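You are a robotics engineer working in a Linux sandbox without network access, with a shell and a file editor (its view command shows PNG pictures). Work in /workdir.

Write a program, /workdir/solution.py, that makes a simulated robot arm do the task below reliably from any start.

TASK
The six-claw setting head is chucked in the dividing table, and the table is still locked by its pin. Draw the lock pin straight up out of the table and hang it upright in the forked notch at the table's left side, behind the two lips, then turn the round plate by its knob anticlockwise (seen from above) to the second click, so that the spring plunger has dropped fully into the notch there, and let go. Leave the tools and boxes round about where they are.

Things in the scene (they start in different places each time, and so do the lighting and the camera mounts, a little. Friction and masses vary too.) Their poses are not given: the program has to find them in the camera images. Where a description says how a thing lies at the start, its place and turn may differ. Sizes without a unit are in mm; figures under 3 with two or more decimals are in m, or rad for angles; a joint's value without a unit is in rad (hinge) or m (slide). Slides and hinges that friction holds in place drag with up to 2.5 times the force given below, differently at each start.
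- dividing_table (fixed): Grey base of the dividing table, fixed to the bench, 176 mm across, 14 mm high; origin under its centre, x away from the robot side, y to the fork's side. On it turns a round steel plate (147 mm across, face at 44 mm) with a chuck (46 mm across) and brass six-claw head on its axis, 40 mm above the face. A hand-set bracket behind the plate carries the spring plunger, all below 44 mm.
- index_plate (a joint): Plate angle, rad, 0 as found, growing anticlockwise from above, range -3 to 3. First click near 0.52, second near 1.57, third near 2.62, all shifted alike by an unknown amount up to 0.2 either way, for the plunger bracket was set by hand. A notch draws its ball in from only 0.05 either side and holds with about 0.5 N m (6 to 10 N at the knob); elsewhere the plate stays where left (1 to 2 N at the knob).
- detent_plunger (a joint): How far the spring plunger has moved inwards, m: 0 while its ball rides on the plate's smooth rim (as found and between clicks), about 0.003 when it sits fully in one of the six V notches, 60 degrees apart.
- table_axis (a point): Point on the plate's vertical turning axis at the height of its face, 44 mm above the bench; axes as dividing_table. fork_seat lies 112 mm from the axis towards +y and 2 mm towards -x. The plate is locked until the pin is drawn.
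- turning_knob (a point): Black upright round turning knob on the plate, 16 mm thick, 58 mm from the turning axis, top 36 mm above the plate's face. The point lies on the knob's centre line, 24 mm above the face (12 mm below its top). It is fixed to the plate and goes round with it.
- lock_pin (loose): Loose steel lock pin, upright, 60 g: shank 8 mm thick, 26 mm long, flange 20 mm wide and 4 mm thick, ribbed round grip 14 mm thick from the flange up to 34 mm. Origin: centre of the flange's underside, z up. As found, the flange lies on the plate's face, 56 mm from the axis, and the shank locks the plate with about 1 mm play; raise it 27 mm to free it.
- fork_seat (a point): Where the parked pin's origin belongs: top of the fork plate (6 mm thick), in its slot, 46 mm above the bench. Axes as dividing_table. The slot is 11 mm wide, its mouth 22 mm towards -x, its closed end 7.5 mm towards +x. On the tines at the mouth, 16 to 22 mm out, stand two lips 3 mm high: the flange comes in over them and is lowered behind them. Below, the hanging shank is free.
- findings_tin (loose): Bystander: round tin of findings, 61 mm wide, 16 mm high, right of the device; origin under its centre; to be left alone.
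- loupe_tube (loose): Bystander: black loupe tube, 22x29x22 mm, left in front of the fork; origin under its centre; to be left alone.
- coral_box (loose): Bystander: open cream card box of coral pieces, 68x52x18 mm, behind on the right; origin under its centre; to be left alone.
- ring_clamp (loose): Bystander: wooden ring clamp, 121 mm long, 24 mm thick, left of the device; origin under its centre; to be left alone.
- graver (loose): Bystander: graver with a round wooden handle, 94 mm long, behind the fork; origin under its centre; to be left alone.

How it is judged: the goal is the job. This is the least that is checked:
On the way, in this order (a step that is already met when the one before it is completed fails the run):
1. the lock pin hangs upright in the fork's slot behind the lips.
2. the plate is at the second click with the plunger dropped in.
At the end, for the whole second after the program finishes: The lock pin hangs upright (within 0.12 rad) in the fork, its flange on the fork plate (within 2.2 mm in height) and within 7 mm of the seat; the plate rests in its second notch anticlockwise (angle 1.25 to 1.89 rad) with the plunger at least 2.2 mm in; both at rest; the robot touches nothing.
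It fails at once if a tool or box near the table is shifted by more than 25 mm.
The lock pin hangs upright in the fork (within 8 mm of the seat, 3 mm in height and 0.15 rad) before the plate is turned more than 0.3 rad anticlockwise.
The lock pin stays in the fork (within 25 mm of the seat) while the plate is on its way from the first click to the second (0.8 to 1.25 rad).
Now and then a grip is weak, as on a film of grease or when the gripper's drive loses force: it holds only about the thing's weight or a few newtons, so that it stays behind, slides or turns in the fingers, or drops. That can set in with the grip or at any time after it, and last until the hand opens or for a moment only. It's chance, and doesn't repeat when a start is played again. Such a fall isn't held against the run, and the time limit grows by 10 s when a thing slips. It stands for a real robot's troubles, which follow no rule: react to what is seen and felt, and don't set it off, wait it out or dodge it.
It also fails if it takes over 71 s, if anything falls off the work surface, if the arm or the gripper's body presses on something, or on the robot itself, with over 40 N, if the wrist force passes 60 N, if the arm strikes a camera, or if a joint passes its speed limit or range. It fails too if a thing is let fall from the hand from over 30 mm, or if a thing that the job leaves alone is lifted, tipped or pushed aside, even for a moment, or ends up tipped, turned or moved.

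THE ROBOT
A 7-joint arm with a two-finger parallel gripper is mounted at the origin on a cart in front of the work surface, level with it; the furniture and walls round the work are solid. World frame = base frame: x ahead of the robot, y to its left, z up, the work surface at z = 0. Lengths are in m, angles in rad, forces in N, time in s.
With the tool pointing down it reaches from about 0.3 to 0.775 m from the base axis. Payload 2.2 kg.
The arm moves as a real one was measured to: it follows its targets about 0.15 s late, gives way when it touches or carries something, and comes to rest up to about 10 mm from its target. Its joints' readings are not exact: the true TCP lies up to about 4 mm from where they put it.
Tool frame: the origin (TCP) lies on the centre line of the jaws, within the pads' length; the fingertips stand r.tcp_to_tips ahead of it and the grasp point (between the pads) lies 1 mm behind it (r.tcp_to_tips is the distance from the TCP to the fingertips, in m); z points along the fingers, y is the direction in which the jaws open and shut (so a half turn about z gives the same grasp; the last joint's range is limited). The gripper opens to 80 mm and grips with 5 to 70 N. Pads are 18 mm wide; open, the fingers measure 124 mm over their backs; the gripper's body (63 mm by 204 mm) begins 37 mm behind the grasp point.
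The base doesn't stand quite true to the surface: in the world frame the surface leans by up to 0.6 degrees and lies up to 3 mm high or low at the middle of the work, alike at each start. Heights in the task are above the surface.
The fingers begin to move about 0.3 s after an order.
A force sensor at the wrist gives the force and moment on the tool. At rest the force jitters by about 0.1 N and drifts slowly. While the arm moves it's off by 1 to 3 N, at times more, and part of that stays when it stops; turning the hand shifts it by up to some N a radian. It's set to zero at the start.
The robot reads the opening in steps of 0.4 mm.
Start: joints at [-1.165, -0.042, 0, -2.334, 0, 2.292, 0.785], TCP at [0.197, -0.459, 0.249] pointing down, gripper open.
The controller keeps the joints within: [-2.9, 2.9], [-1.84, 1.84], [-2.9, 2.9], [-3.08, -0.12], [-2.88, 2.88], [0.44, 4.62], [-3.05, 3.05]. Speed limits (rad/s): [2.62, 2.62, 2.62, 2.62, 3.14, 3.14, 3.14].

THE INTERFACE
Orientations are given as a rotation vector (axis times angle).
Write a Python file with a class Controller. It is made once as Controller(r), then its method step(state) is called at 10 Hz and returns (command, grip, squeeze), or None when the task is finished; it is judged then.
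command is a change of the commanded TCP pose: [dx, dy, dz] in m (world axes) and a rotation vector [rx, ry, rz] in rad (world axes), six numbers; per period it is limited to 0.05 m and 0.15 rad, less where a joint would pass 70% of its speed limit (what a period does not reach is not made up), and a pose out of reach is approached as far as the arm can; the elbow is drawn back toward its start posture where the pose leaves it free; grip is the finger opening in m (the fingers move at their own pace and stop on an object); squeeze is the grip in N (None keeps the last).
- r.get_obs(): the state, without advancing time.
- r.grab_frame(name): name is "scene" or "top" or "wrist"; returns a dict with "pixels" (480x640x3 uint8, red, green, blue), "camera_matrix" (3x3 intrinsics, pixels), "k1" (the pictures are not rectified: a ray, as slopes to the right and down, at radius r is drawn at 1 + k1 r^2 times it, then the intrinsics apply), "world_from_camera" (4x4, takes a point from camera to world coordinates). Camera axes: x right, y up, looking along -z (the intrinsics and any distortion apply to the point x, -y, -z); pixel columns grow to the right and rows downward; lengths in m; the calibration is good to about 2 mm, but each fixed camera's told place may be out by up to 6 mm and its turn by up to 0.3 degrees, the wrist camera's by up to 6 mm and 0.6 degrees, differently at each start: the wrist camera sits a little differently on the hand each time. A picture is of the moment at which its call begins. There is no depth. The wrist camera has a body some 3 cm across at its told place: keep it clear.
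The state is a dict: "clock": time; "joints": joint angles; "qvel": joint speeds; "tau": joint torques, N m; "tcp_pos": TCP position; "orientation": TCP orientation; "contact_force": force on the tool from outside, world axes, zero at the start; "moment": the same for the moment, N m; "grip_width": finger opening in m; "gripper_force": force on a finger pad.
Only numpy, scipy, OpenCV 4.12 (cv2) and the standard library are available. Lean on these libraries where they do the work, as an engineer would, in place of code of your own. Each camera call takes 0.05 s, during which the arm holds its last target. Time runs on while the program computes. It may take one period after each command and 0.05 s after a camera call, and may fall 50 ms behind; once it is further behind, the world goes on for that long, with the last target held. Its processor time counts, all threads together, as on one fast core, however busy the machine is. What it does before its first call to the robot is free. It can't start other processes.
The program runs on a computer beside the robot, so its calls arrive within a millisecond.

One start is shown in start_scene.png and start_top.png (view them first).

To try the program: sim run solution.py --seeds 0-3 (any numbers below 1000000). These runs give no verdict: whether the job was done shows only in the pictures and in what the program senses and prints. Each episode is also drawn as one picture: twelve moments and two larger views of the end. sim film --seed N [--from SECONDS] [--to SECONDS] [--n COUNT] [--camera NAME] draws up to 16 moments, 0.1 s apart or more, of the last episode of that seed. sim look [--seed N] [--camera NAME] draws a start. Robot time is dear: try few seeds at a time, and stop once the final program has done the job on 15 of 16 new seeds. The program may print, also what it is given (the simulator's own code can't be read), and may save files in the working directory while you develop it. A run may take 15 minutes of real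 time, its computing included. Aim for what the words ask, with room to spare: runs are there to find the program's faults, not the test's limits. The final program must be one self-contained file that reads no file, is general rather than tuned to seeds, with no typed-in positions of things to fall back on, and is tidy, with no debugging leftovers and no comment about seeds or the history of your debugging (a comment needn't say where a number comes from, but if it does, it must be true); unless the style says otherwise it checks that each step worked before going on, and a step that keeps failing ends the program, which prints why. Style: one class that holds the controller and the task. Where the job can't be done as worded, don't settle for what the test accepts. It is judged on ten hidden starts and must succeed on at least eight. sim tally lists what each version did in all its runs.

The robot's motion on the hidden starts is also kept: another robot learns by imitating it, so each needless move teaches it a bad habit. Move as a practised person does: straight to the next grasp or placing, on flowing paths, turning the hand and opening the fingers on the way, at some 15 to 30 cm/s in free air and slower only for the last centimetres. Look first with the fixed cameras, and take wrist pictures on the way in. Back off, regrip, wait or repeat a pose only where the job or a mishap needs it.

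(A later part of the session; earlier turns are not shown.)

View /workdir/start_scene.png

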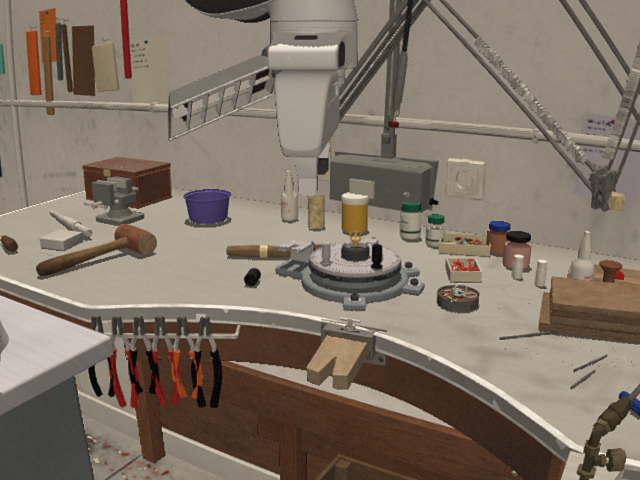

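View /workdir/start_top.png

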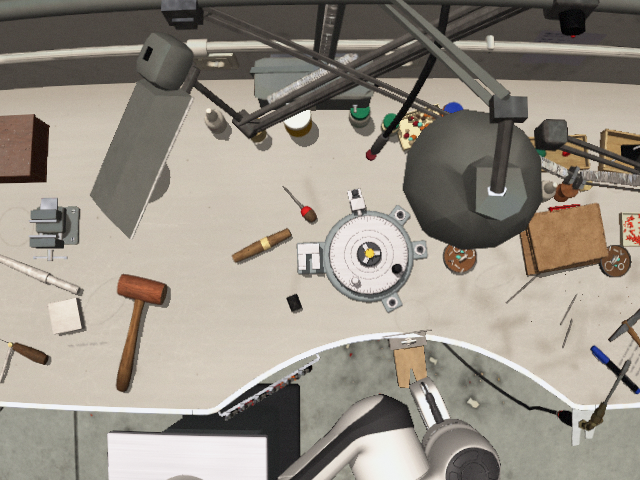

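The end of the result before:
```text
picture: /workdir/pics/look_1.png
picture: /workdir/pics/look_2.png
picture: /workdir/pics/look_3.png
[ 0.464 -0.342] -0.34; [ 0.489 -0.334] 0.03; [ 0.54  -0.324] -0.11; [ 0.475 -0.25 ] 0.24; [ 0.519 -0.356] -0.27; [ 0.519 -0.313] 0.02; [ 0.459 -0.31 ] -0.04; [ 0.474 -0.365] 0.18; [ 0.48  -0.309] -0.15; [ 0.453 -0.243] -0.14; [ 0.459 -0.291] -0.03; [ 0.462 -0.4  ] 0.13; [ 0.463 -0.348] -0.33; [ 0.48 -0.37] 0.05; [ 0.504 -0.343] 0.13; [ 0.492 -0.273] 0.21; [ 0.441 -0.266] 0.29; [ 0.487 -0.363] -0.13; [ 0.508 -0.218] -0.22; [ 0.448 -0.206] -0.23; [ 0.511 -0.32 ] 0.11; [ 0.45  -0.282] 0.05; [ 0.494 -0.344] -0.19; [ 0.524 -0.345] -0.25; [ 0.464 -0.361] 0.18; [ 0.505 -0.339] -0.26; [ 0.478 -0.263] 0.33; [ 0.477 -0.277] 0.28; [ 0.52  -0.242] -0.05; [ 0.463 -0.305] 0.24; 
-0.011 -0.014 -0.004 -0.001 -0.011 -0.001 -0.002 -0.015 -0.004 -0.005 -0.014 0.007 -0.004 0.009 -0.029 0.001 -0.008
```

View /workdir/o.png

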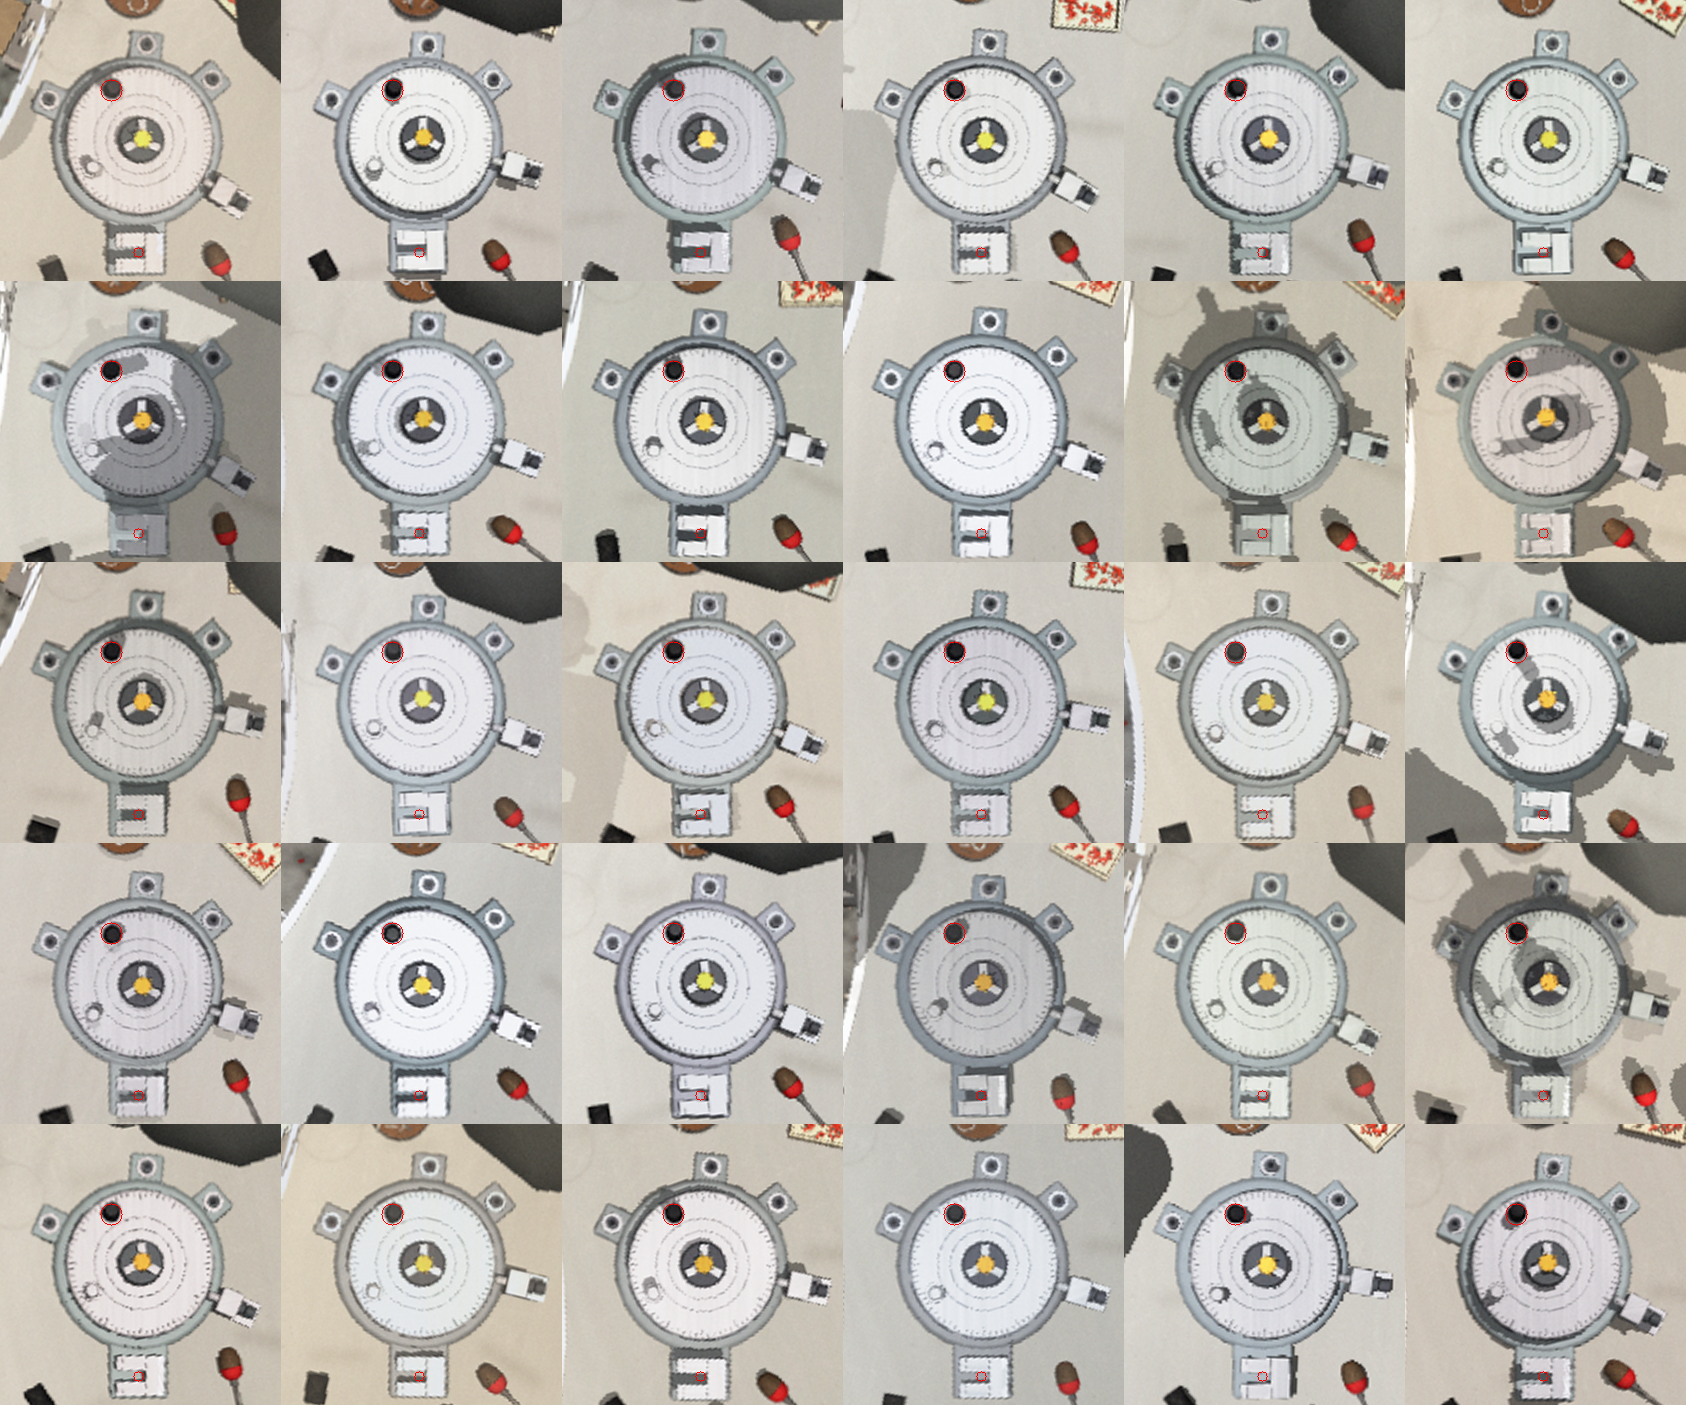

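```bash
cd /workdir; sim run solution.py --seeds 100-107 | tee v1
```

```text
seed 100: ran (15.76 s, 0.06 s of it while the program computed)
  peaks (forces smoothed over 0.04 s; joint_speed as a share of its limit): {'wrist_N': 17.7, 'joint_speed': 0.39}
  printed:
    Done: pin in the fork, plate at 1.762 rad (click expected at 1.767), plunger seen about 4 mm in
seed 101: ran (15.3 s)
  peaks (forces smoothed over 0.04 s; joint_speed as a share of its limit): {'wrist_N': 19.38, 'joint_speed': 0.39}
  printed:
    Done: pin in the fork, plate at 1.490 rad (click expected at 1.495), plunger seen about 4 mm in
seed 102: ran (18.67 s, 0.07 s of it while the program computed)
  peaks (forces smoothed over 0.04 s; joint_speed as a share of its limit): {'wrist_N': 18.83, 'joint_speed': 0.39}
  printed:
    Done: pin in the fork, plate at 1.646 rad (click expected at 1.653), plunger seen about 4 mm in
seed 103: ran (15.47 s, 0.07 s of it while the program computed)
  peaks (forces smoothed over 0.04 s; joint_speed as a share of its limit): {'wrist_N': 13.94, 'joint_speed': 0.39}
  printed:
    Done: pin in the fork, plate at 1.714 rad (click expected at 1.719), plunger seen about 4 mm in
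seed 104: ran (15.55 s, 0.05 s of it while the program computed)
  peaks (forces smoothed over 0.04 s; joint_speed as a share of its limit): {'wrist_N': 19.11, 'joint_speed': 0.39}
  printed:
    Done: pin in the fork, plate at 1.522 rad (click expected at 1.527), plunger seen about 4 mm in
seed 105: ran (15.4 s)
  peaks (forces smoothed over 0.04 s; joint_speed as a share of its limit): {'wrist_N': 20.44, 'joint_speed': 0.39}
  printed:
    Done: pin in the fork, plate at 1.532 rad (click expected at 1.537), plunger seen about 4 mm in
seed 106: ran (16.2 s)
  peaks (forces smoothed over 0.04 s; joint_speed as a share of its limit): {'wrist_N': 19.62, 'joint_speed': 0.39}
  printed:
    Done: pin in the fork, plate at 1.758 rad (click expected at 1.759), plunger seen about 4 mm in
seed 107: ran (15.4 s)
  peaks (forces smoothed over 0.04 s; joint_speed as a share of its limit): {'wrist_N': 20.25, 'joint_speed': 0.4}
  printed:
    Done: pin in the fork, plate at 1.569 rad (click expected at 1.571), plunger seen about 4 mm in
seed 100 drawn, picture: /workdir/pics/film_34_100.png
seed 101 drawn, picture: /workdir/pics/film_34_101.png
seed 102 drawn, picture: /workdir/pics/film_34_102.png
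seed 103 drawn, picture: /workdir/pics/film_34_103.png
seed 104 drawn, picture: /workdir/pics/film_34_104.png
seed 105 drawn, picture: /workdir/pics/film_34_105.png
seed 106 drawn, picture: /workdir/pics/film_34_106.png
seed 107 drawn, picture: /workdir/pics/film_34_107.png
8 run
```

```bash
cd /workdir; sim film --seed 102 --from 2.5 --to 12 --n 16 --camera wrist
```

View /workdir/pics/film_34_102.png

```text
picture: /workdir/pics/part_0_102.png
```

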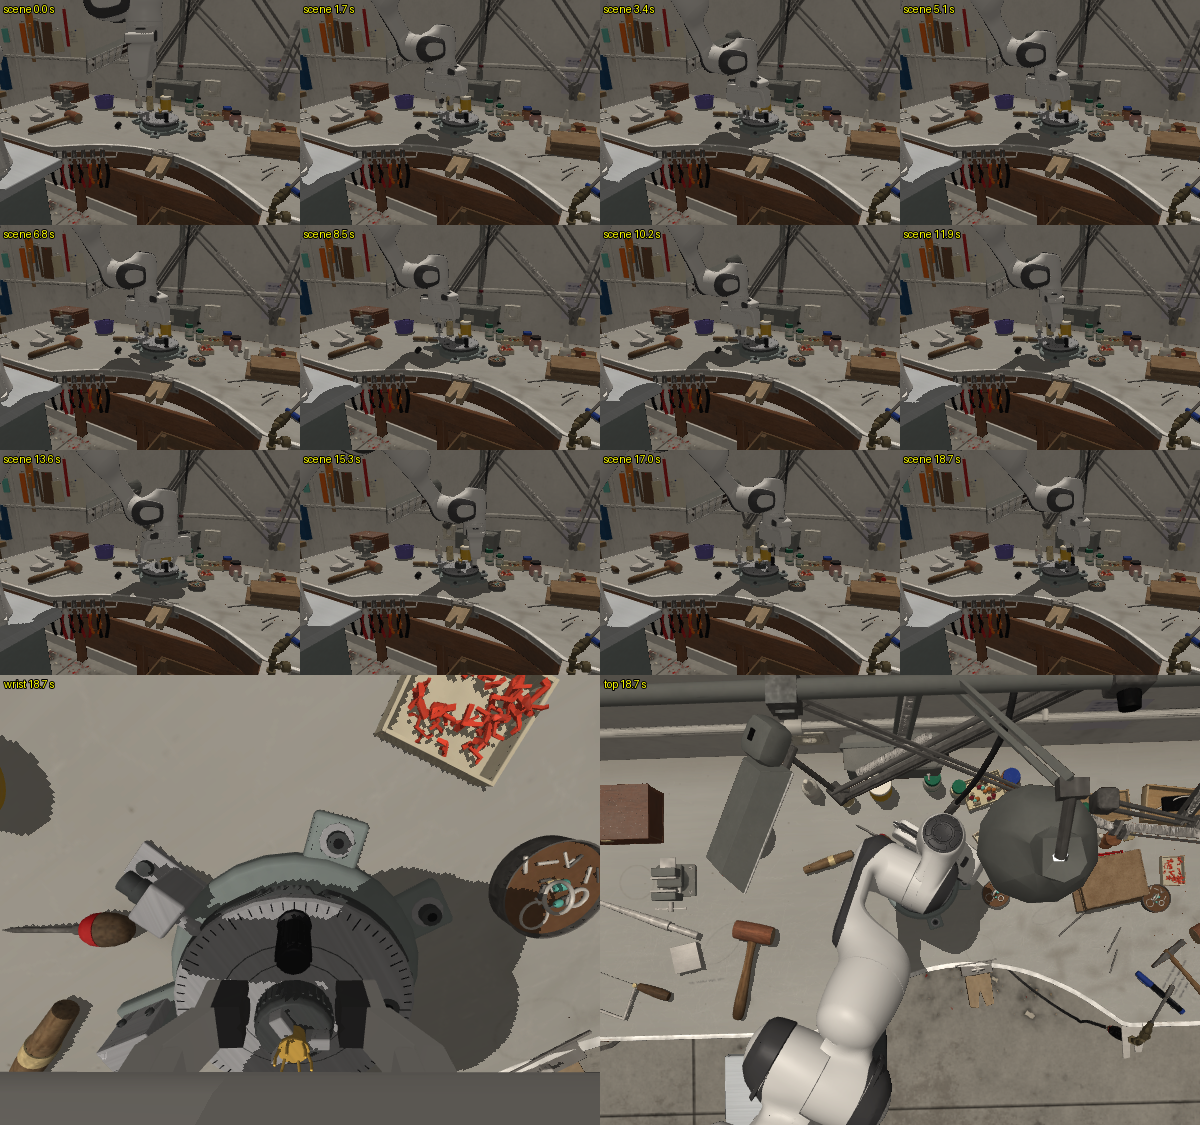

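View /workdir/pics/part_0_102.png

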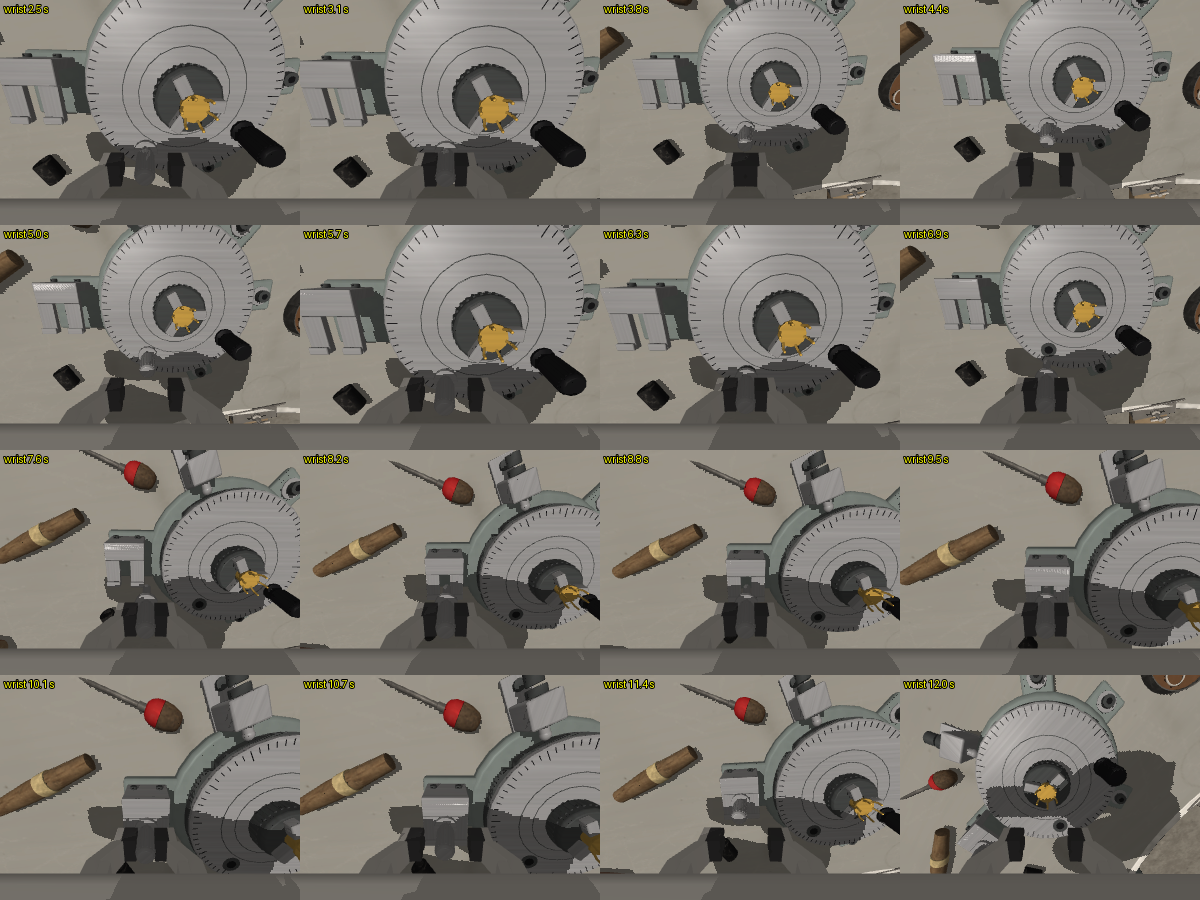

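```bash
cd /workdir; sim run solution.py --seeds 108-115 | tee v2 | grep -v drawn; python3 - <<'E'
import cv2,re,numpy as np
fs=re.findall(r'/\S+png',open('v1').read()+open('v2').read());ims=[]
for f in fs:
    im=cv2.imread(f);a=cv2.resize(im[675:1125,:600],(400,300));ims.append((255*(a/255.)**.7).astype('u1'))
cv2.imwrite('o.png',np.vstack([np.hstack(ims[i:i+4]) for i in range(0,16,4)]))
E
```

View /workdir/o.png

```text
seed 108: ran (15.15 s, 0.05 s of it while the program computed)
  peaks (forces smoothed over 0.04 s; joint_speed as a share of its limit): {'wrist_N': 18.96, 'joint_speed': 0.39}
  printed:
    Done: pin in the fork, plate at 1.468 rad (click expected at 1.471), plunger seen about 4 mm in
seed 109: ran (15.15 s, 0.05 s of it while the program computed)
  peaks (forces smoothed over 0.04 s; joint_speed as a share of its limit): {'wrist_N': 20.11, 'joint_speed': 0.39}
  printed:
    Done: pin in the fork, plate at 1.612 rad (click expected at 1.617), plunger seen about 4 mm in
seed 110: ran (15.3 s)
  peaks (forces smoothed over 0.04 s; joint_speed as a share of its limit): {'wrist_N': 21.2, 'joint_speed': 0.39}
  printed:
    Done: pin in the fork, plate at 1.469 rad (click expected at 1.473), plunger seen about 4 mm in
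seed 111: ran (15.5 s)
  peaks (forces smoothed over 0.04 s; joint_speed as a share of its limit): {'wrist_N': 19.54, 'joint_speed': 0.4}
  printed:
    Done: pin in the fork, plate at 1.679 rad (click expected at 1.677), plunger seen about 4 mm in
seed 112: ran (15.2 s)
  peaks (forces smoothed over 0.04 s; joint_speed as a share of its limit): {'wrist_N': 21.11, 'joint_speed': 0.39}
  printed:
    Done: pin in the fork, plate at 1.403 rad (click expected at 1.405), plunger seen about 4 mm in
seed 113: ran (15.4 s)
  peaks (forces smoothed over 0.04 s; joint_speed as a share of its limit): {'wrist_N': 19.93, 'joint_speed': 0.4}
  printed:
    Done: pin in the fork, plate at 1.557 rad (click expected at 1.561), plunger seen about 4 mm in
seed 114: ran (15.4 s)
  peaks (forces smoothed over 0.04 s; joint_speed as a share of its limit): {'wrist_N': 18.98, 'joint_speed': 0.4}
  printed:
    Done: pin in the fork, plate at 1.615 rad (click expected at 1.621), plunger seen about 4 mm in
seed 115: ran (16.4 s, 0.05 s of it while the program computed)
  peaks (forces smoothed over 0.04 s; joint_speed as a share of its limit): {'wrist_N': 20.0, 'joint_speed': 0.39}
  printed:
    Done: pin in the fork, plate at 1.373 rad (click expected at 1.379), plunger seen about 4 mm in
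8 run
```

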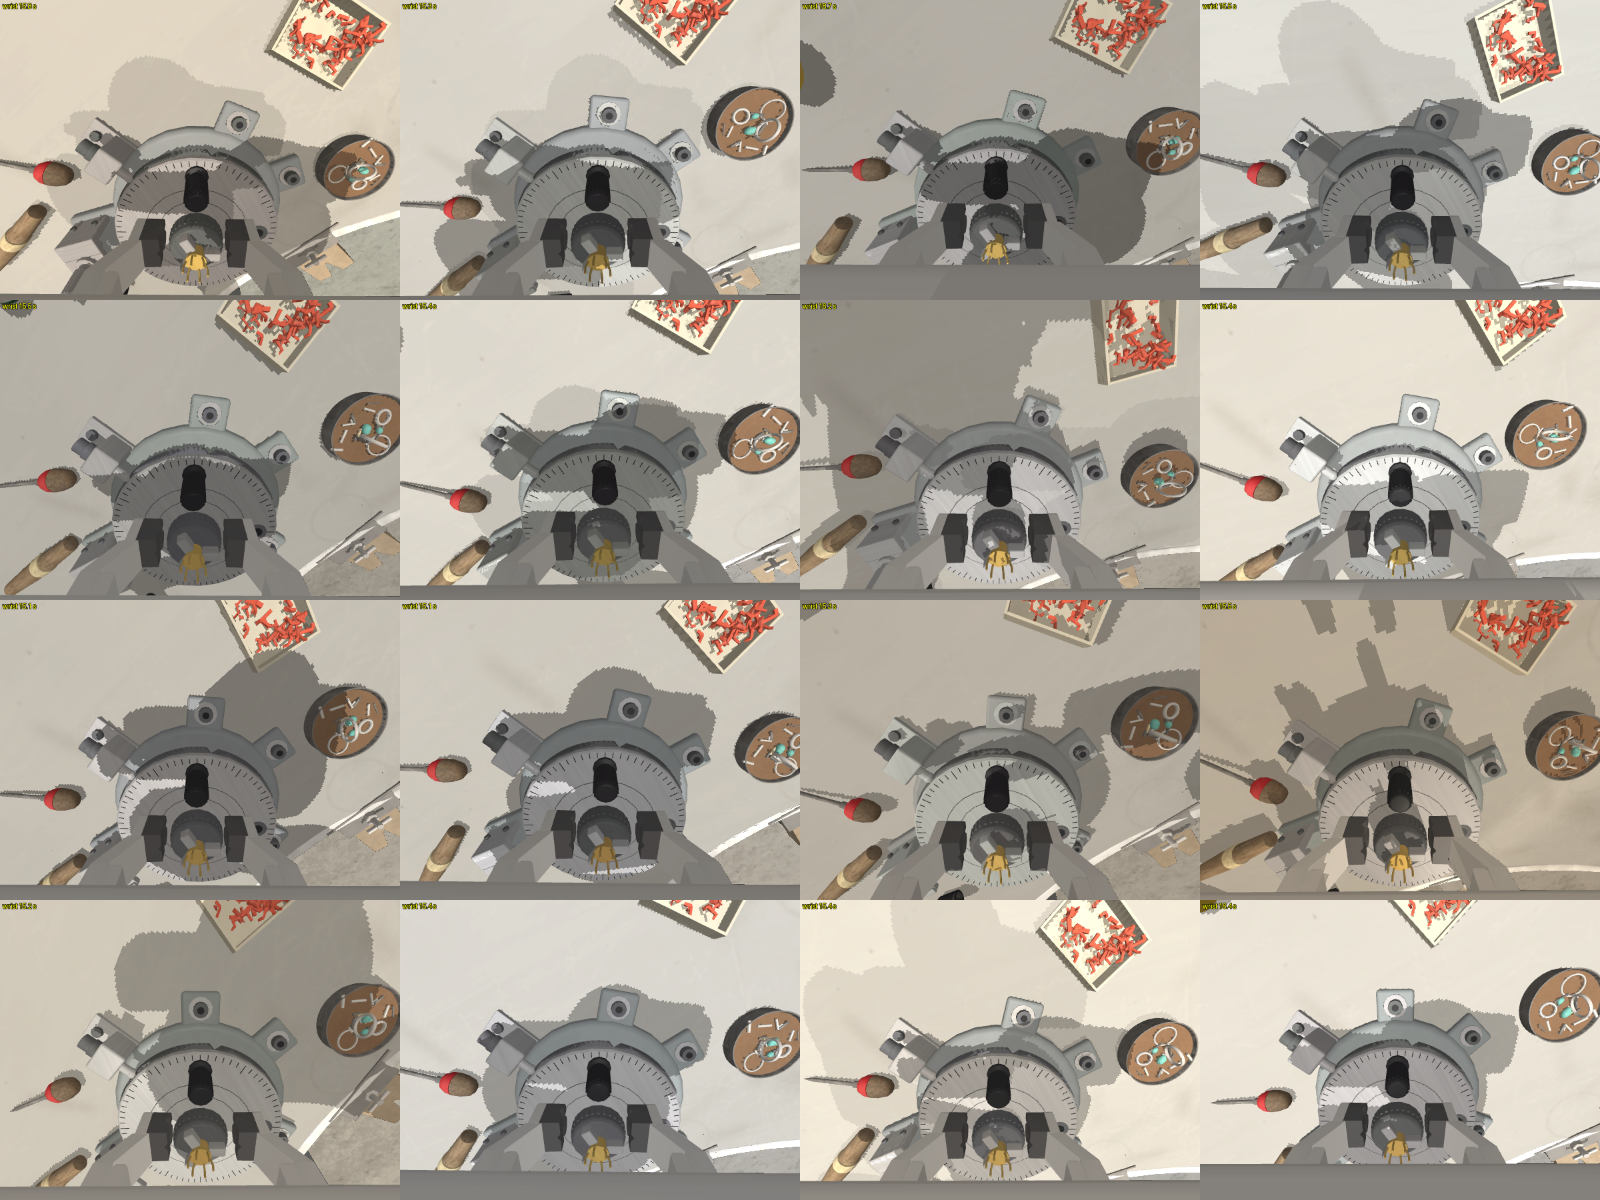

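```bash
cd /workdir; python3 - <<'E'
import cv2,re,numpy as np,subprocess
T=re.findall(r'seed (\d+): ran \(([\d.]+)',open('v1').read()+open('v2').read());ims=[]
for s,t in T:
    o=subprocess.run(f'sim film --seed {s} --from {float(t)-.2} --to {t} --n 1 --camera scene',shell=True,capture_output=True,text=True).stdout
    im=cv2.imread(re.findall(r'/\S+png',o)[0]);ims.append(im)
print(ims[0].shape)
out=[]
for im in ims:
    k=im.shape[0]/480;a=im[int(190*k):int(325*k),int(220*k):int(460*k)];out.append((255*(cv2.resize(a,(480,270),interpolation=cv2.INTER_CUBIC)/255.)**.7).astype('u1'))
cv2.imwrite('o.png',np.vstack([np.hstack(out[i:i+4]) for i in range(0,16,4)]))
f=[cv2.imread(re.findall(r'/\S+png',subprocess.run(f'sim film --seed {s} --from 2.6 --to 14.6 --n 16 --camera wrist',shell=True,capture_output=True,text=True).stdout)[0]) for s in(106,115)]
cv2.imwrite('w.png',np.vstack(f))
E
sim tally | tail -8; sed -n 265,300p solution.py; grep -nE 'open\(|seed|debug' solution.py
```

View /workdir/o.png

View /workdir/w.png

```text
(450, 1200, 3)
version 1, probe.py: 6 runs, on seeds 0-5; peak wrist force 0 N, highest fall 0 mm, largest shift of a thing to be left alone 0 mm
version 2, survey.py: 2 runs, on seeds 0-1; peak wrist force 1 N, highest fall 0 mm, largest shift of a thing to be left alone 0 mm
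version 3, dev.py: 1 runs, on seeds 0; peak wrist force 16 N, highest fall 0 mm, largest shift of a thing to be left alone 0 mm
version 4, dev.py: 11 runs, on seeds 1-10; peak wrist force 22 N, highest fall 0 mm, largest shift of a thing to be left alone 0 mm
version 5, inj.py: 3 runs, on seeds 20-22; peak wrist force 21 N, highest fall 10 mm, largest shift of a thing to be left alone 0 mm
version 6, inj.py: 2 runs, on seeds 23-24; peak wrist force 21 N, highest fall 6 mm, largest shift of a thing to be left alone 0 mm
version 7, inj.py: 1 runs, on seeds 25; peak wrist force 21 N, highest fall 0 mm, largest shift of a thing to be left alone 0 mm
version 8, solution.py as it stands: 16 runs, on seeds 100-115; peak wrist force 21 N, highest fall 0 mm, largest shift of a thing to be left alone 0 mm
            yield self.drive()
        self.grip, self.squeeze = 0.0, squeeze
        for tick in range(12):
            if tick == 3:
                self.look(locked=locked)
            yield self.drive()
            if self.state["grip_width"] < thickness + MM:
                break
        return self.gripping(thickness)

    def let_go(self):
        self.grip = OPENING
        for _ in range(12):
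            yield self.drive(HELD)
            if self.state["grip_width"] > KNOB_THICKNESS + 2 * MM:
                return
        raise RuntimeError("the fingers do not open")

    # ------------------------------------------------------------------ what is felt

    def gripping(self, thickness):
        return abs(self.state["grip_width"] - thickness) < 3.5 * MM

    def grip_is_weak(self):
        return self.state["gripper_force"] < 0.6 * PIN_SQUEEZE

    def force(self):
        return self.state["contact_force"] @ self.table[:3, :3]

    def tool(self):
        return self.pose(self.state["tcp_pos"], self.state["orientation"])

    def hand(self):
        """Measured x, y, z and heading in the table frame."""
        tool = np.linalg.solve(self.table, self.tool())
        return np.r_[tool[:3, 3], self.yaw(tool)]
```

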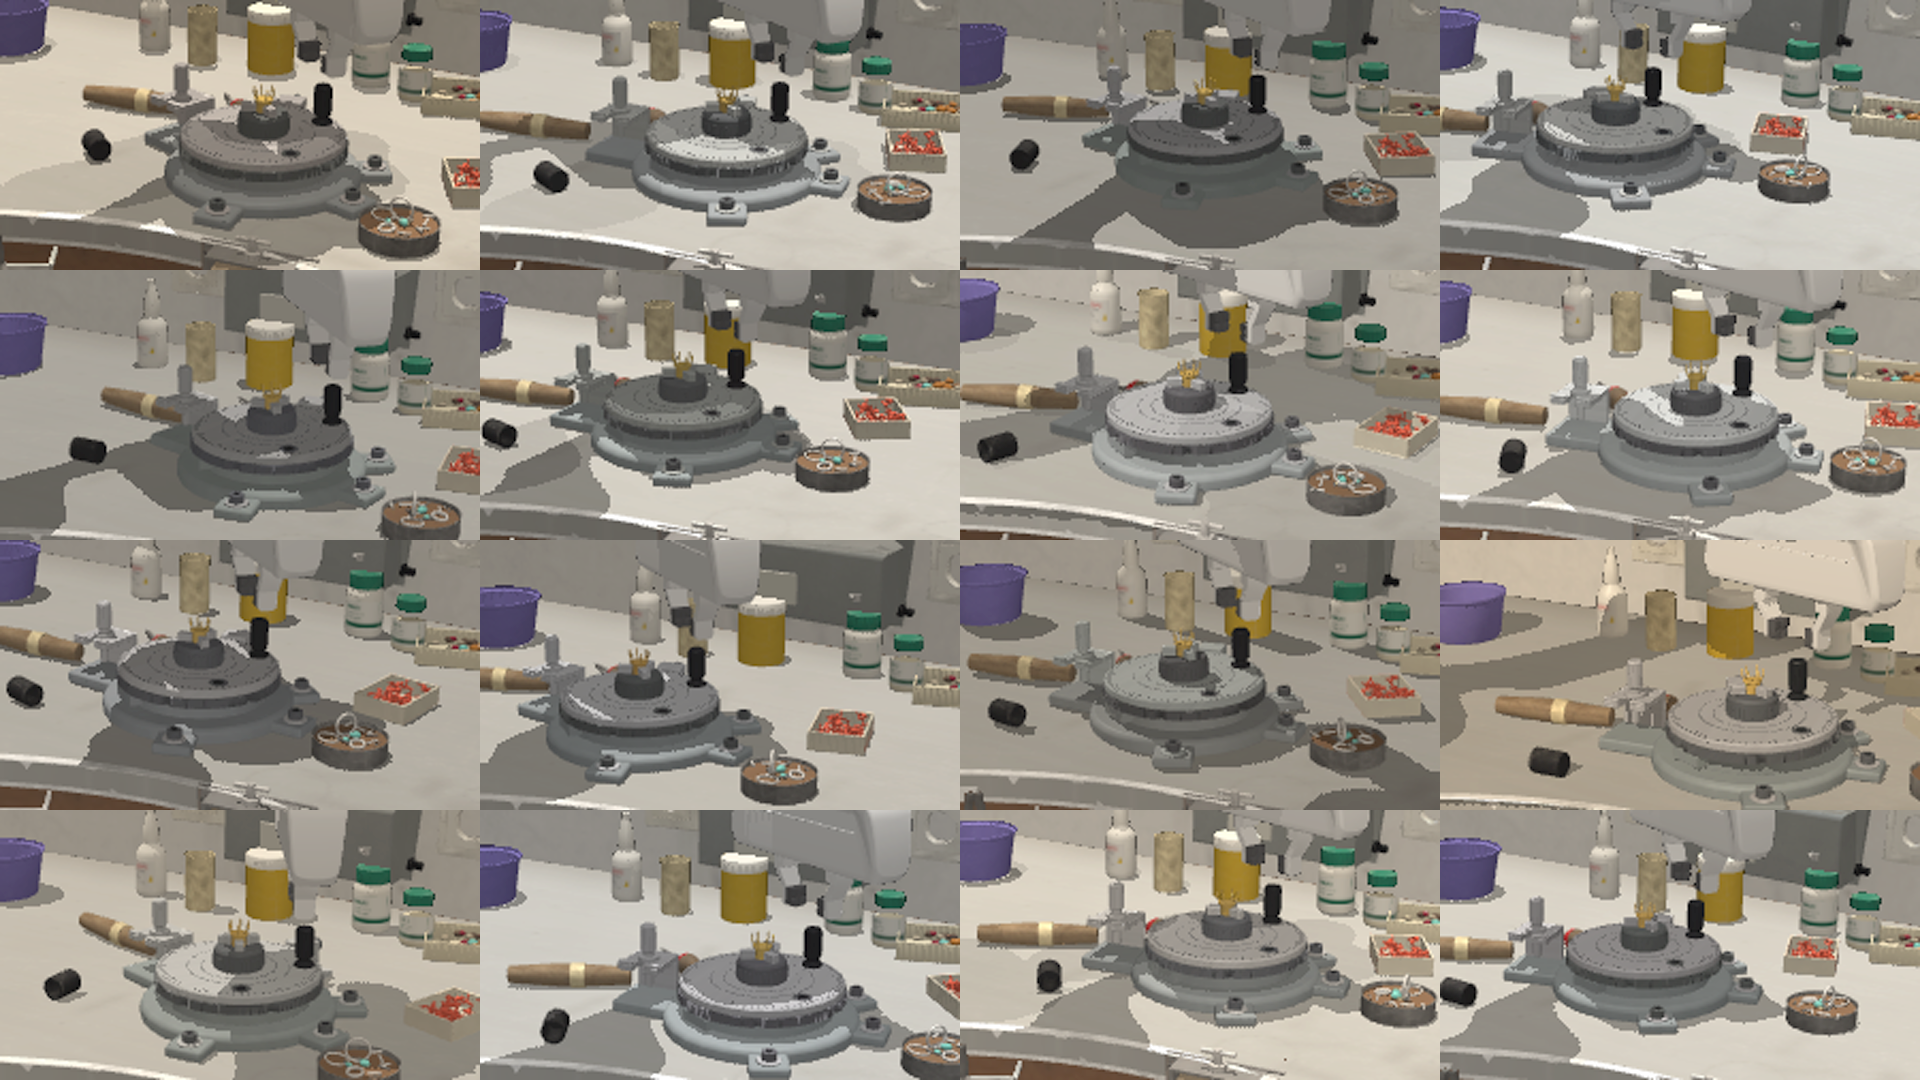

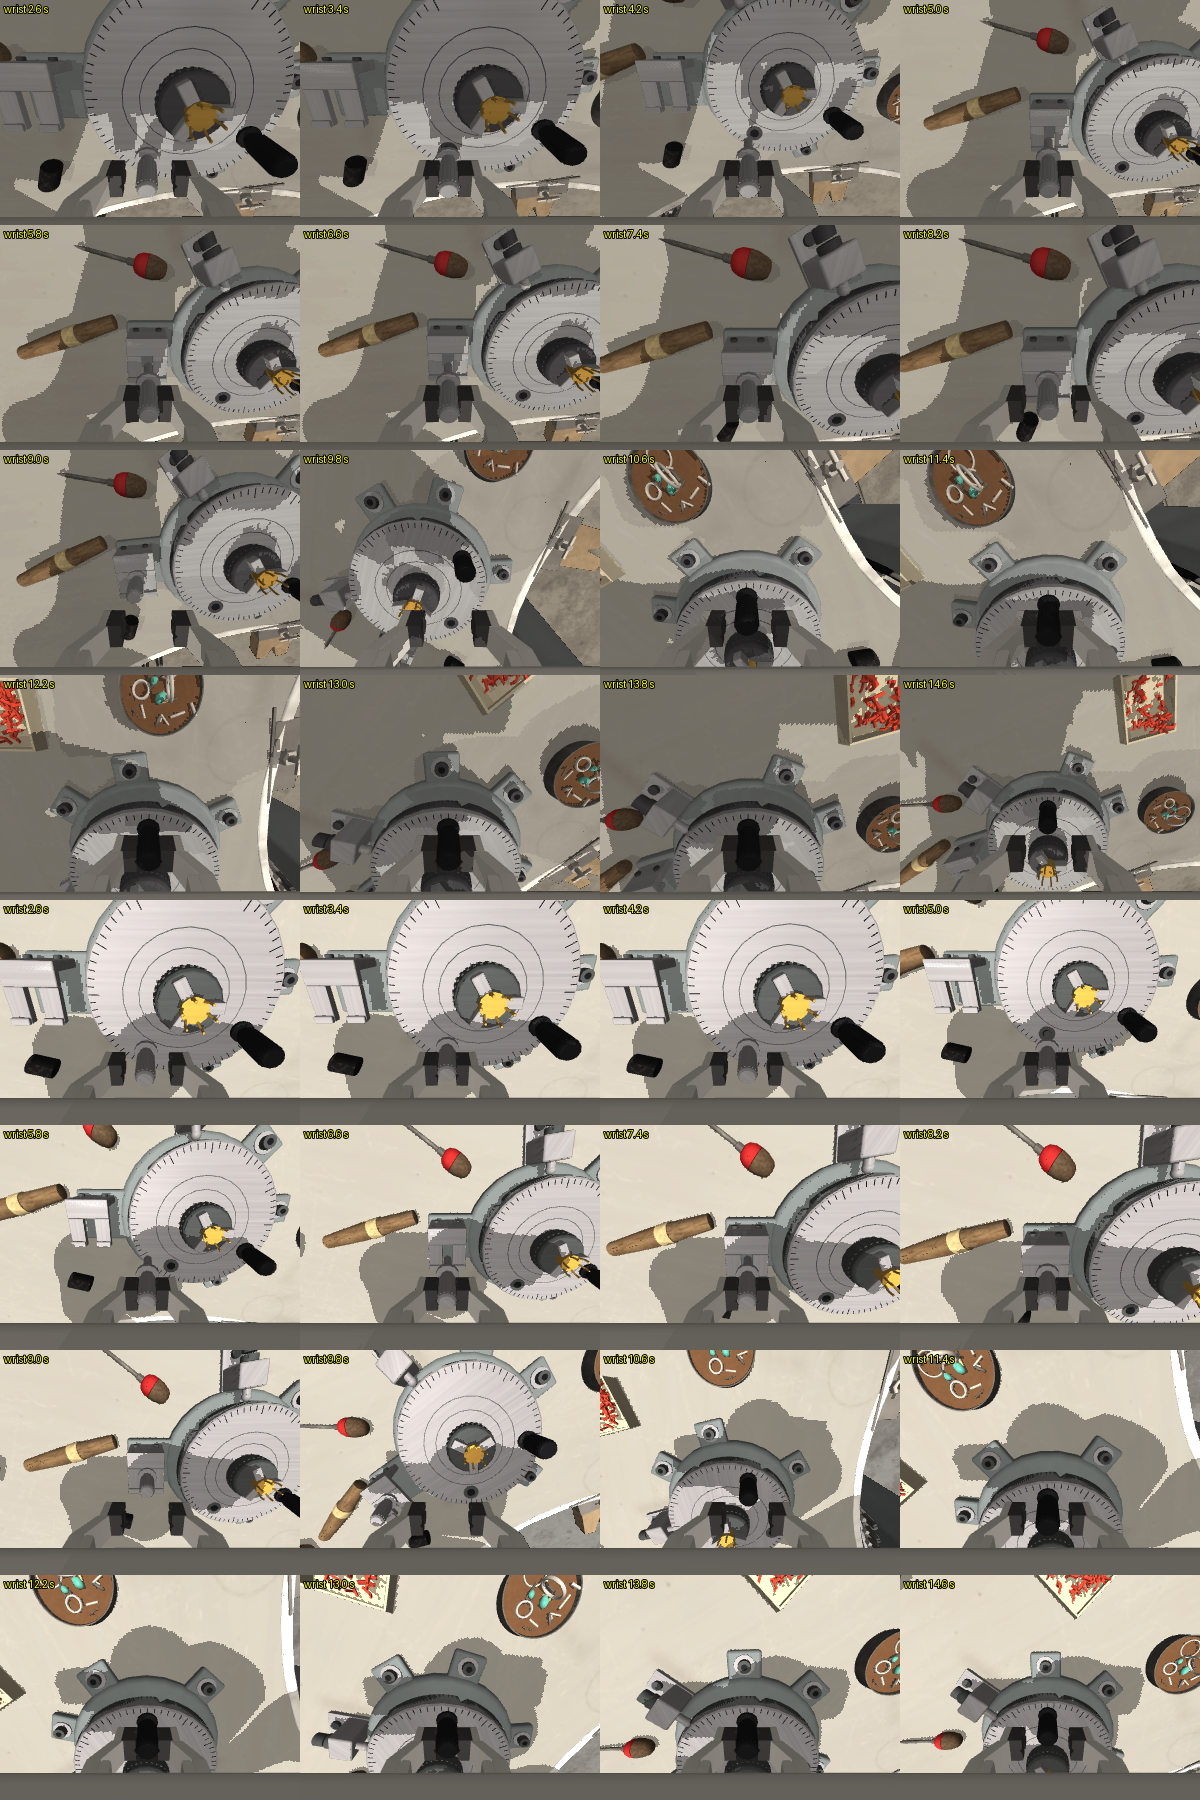

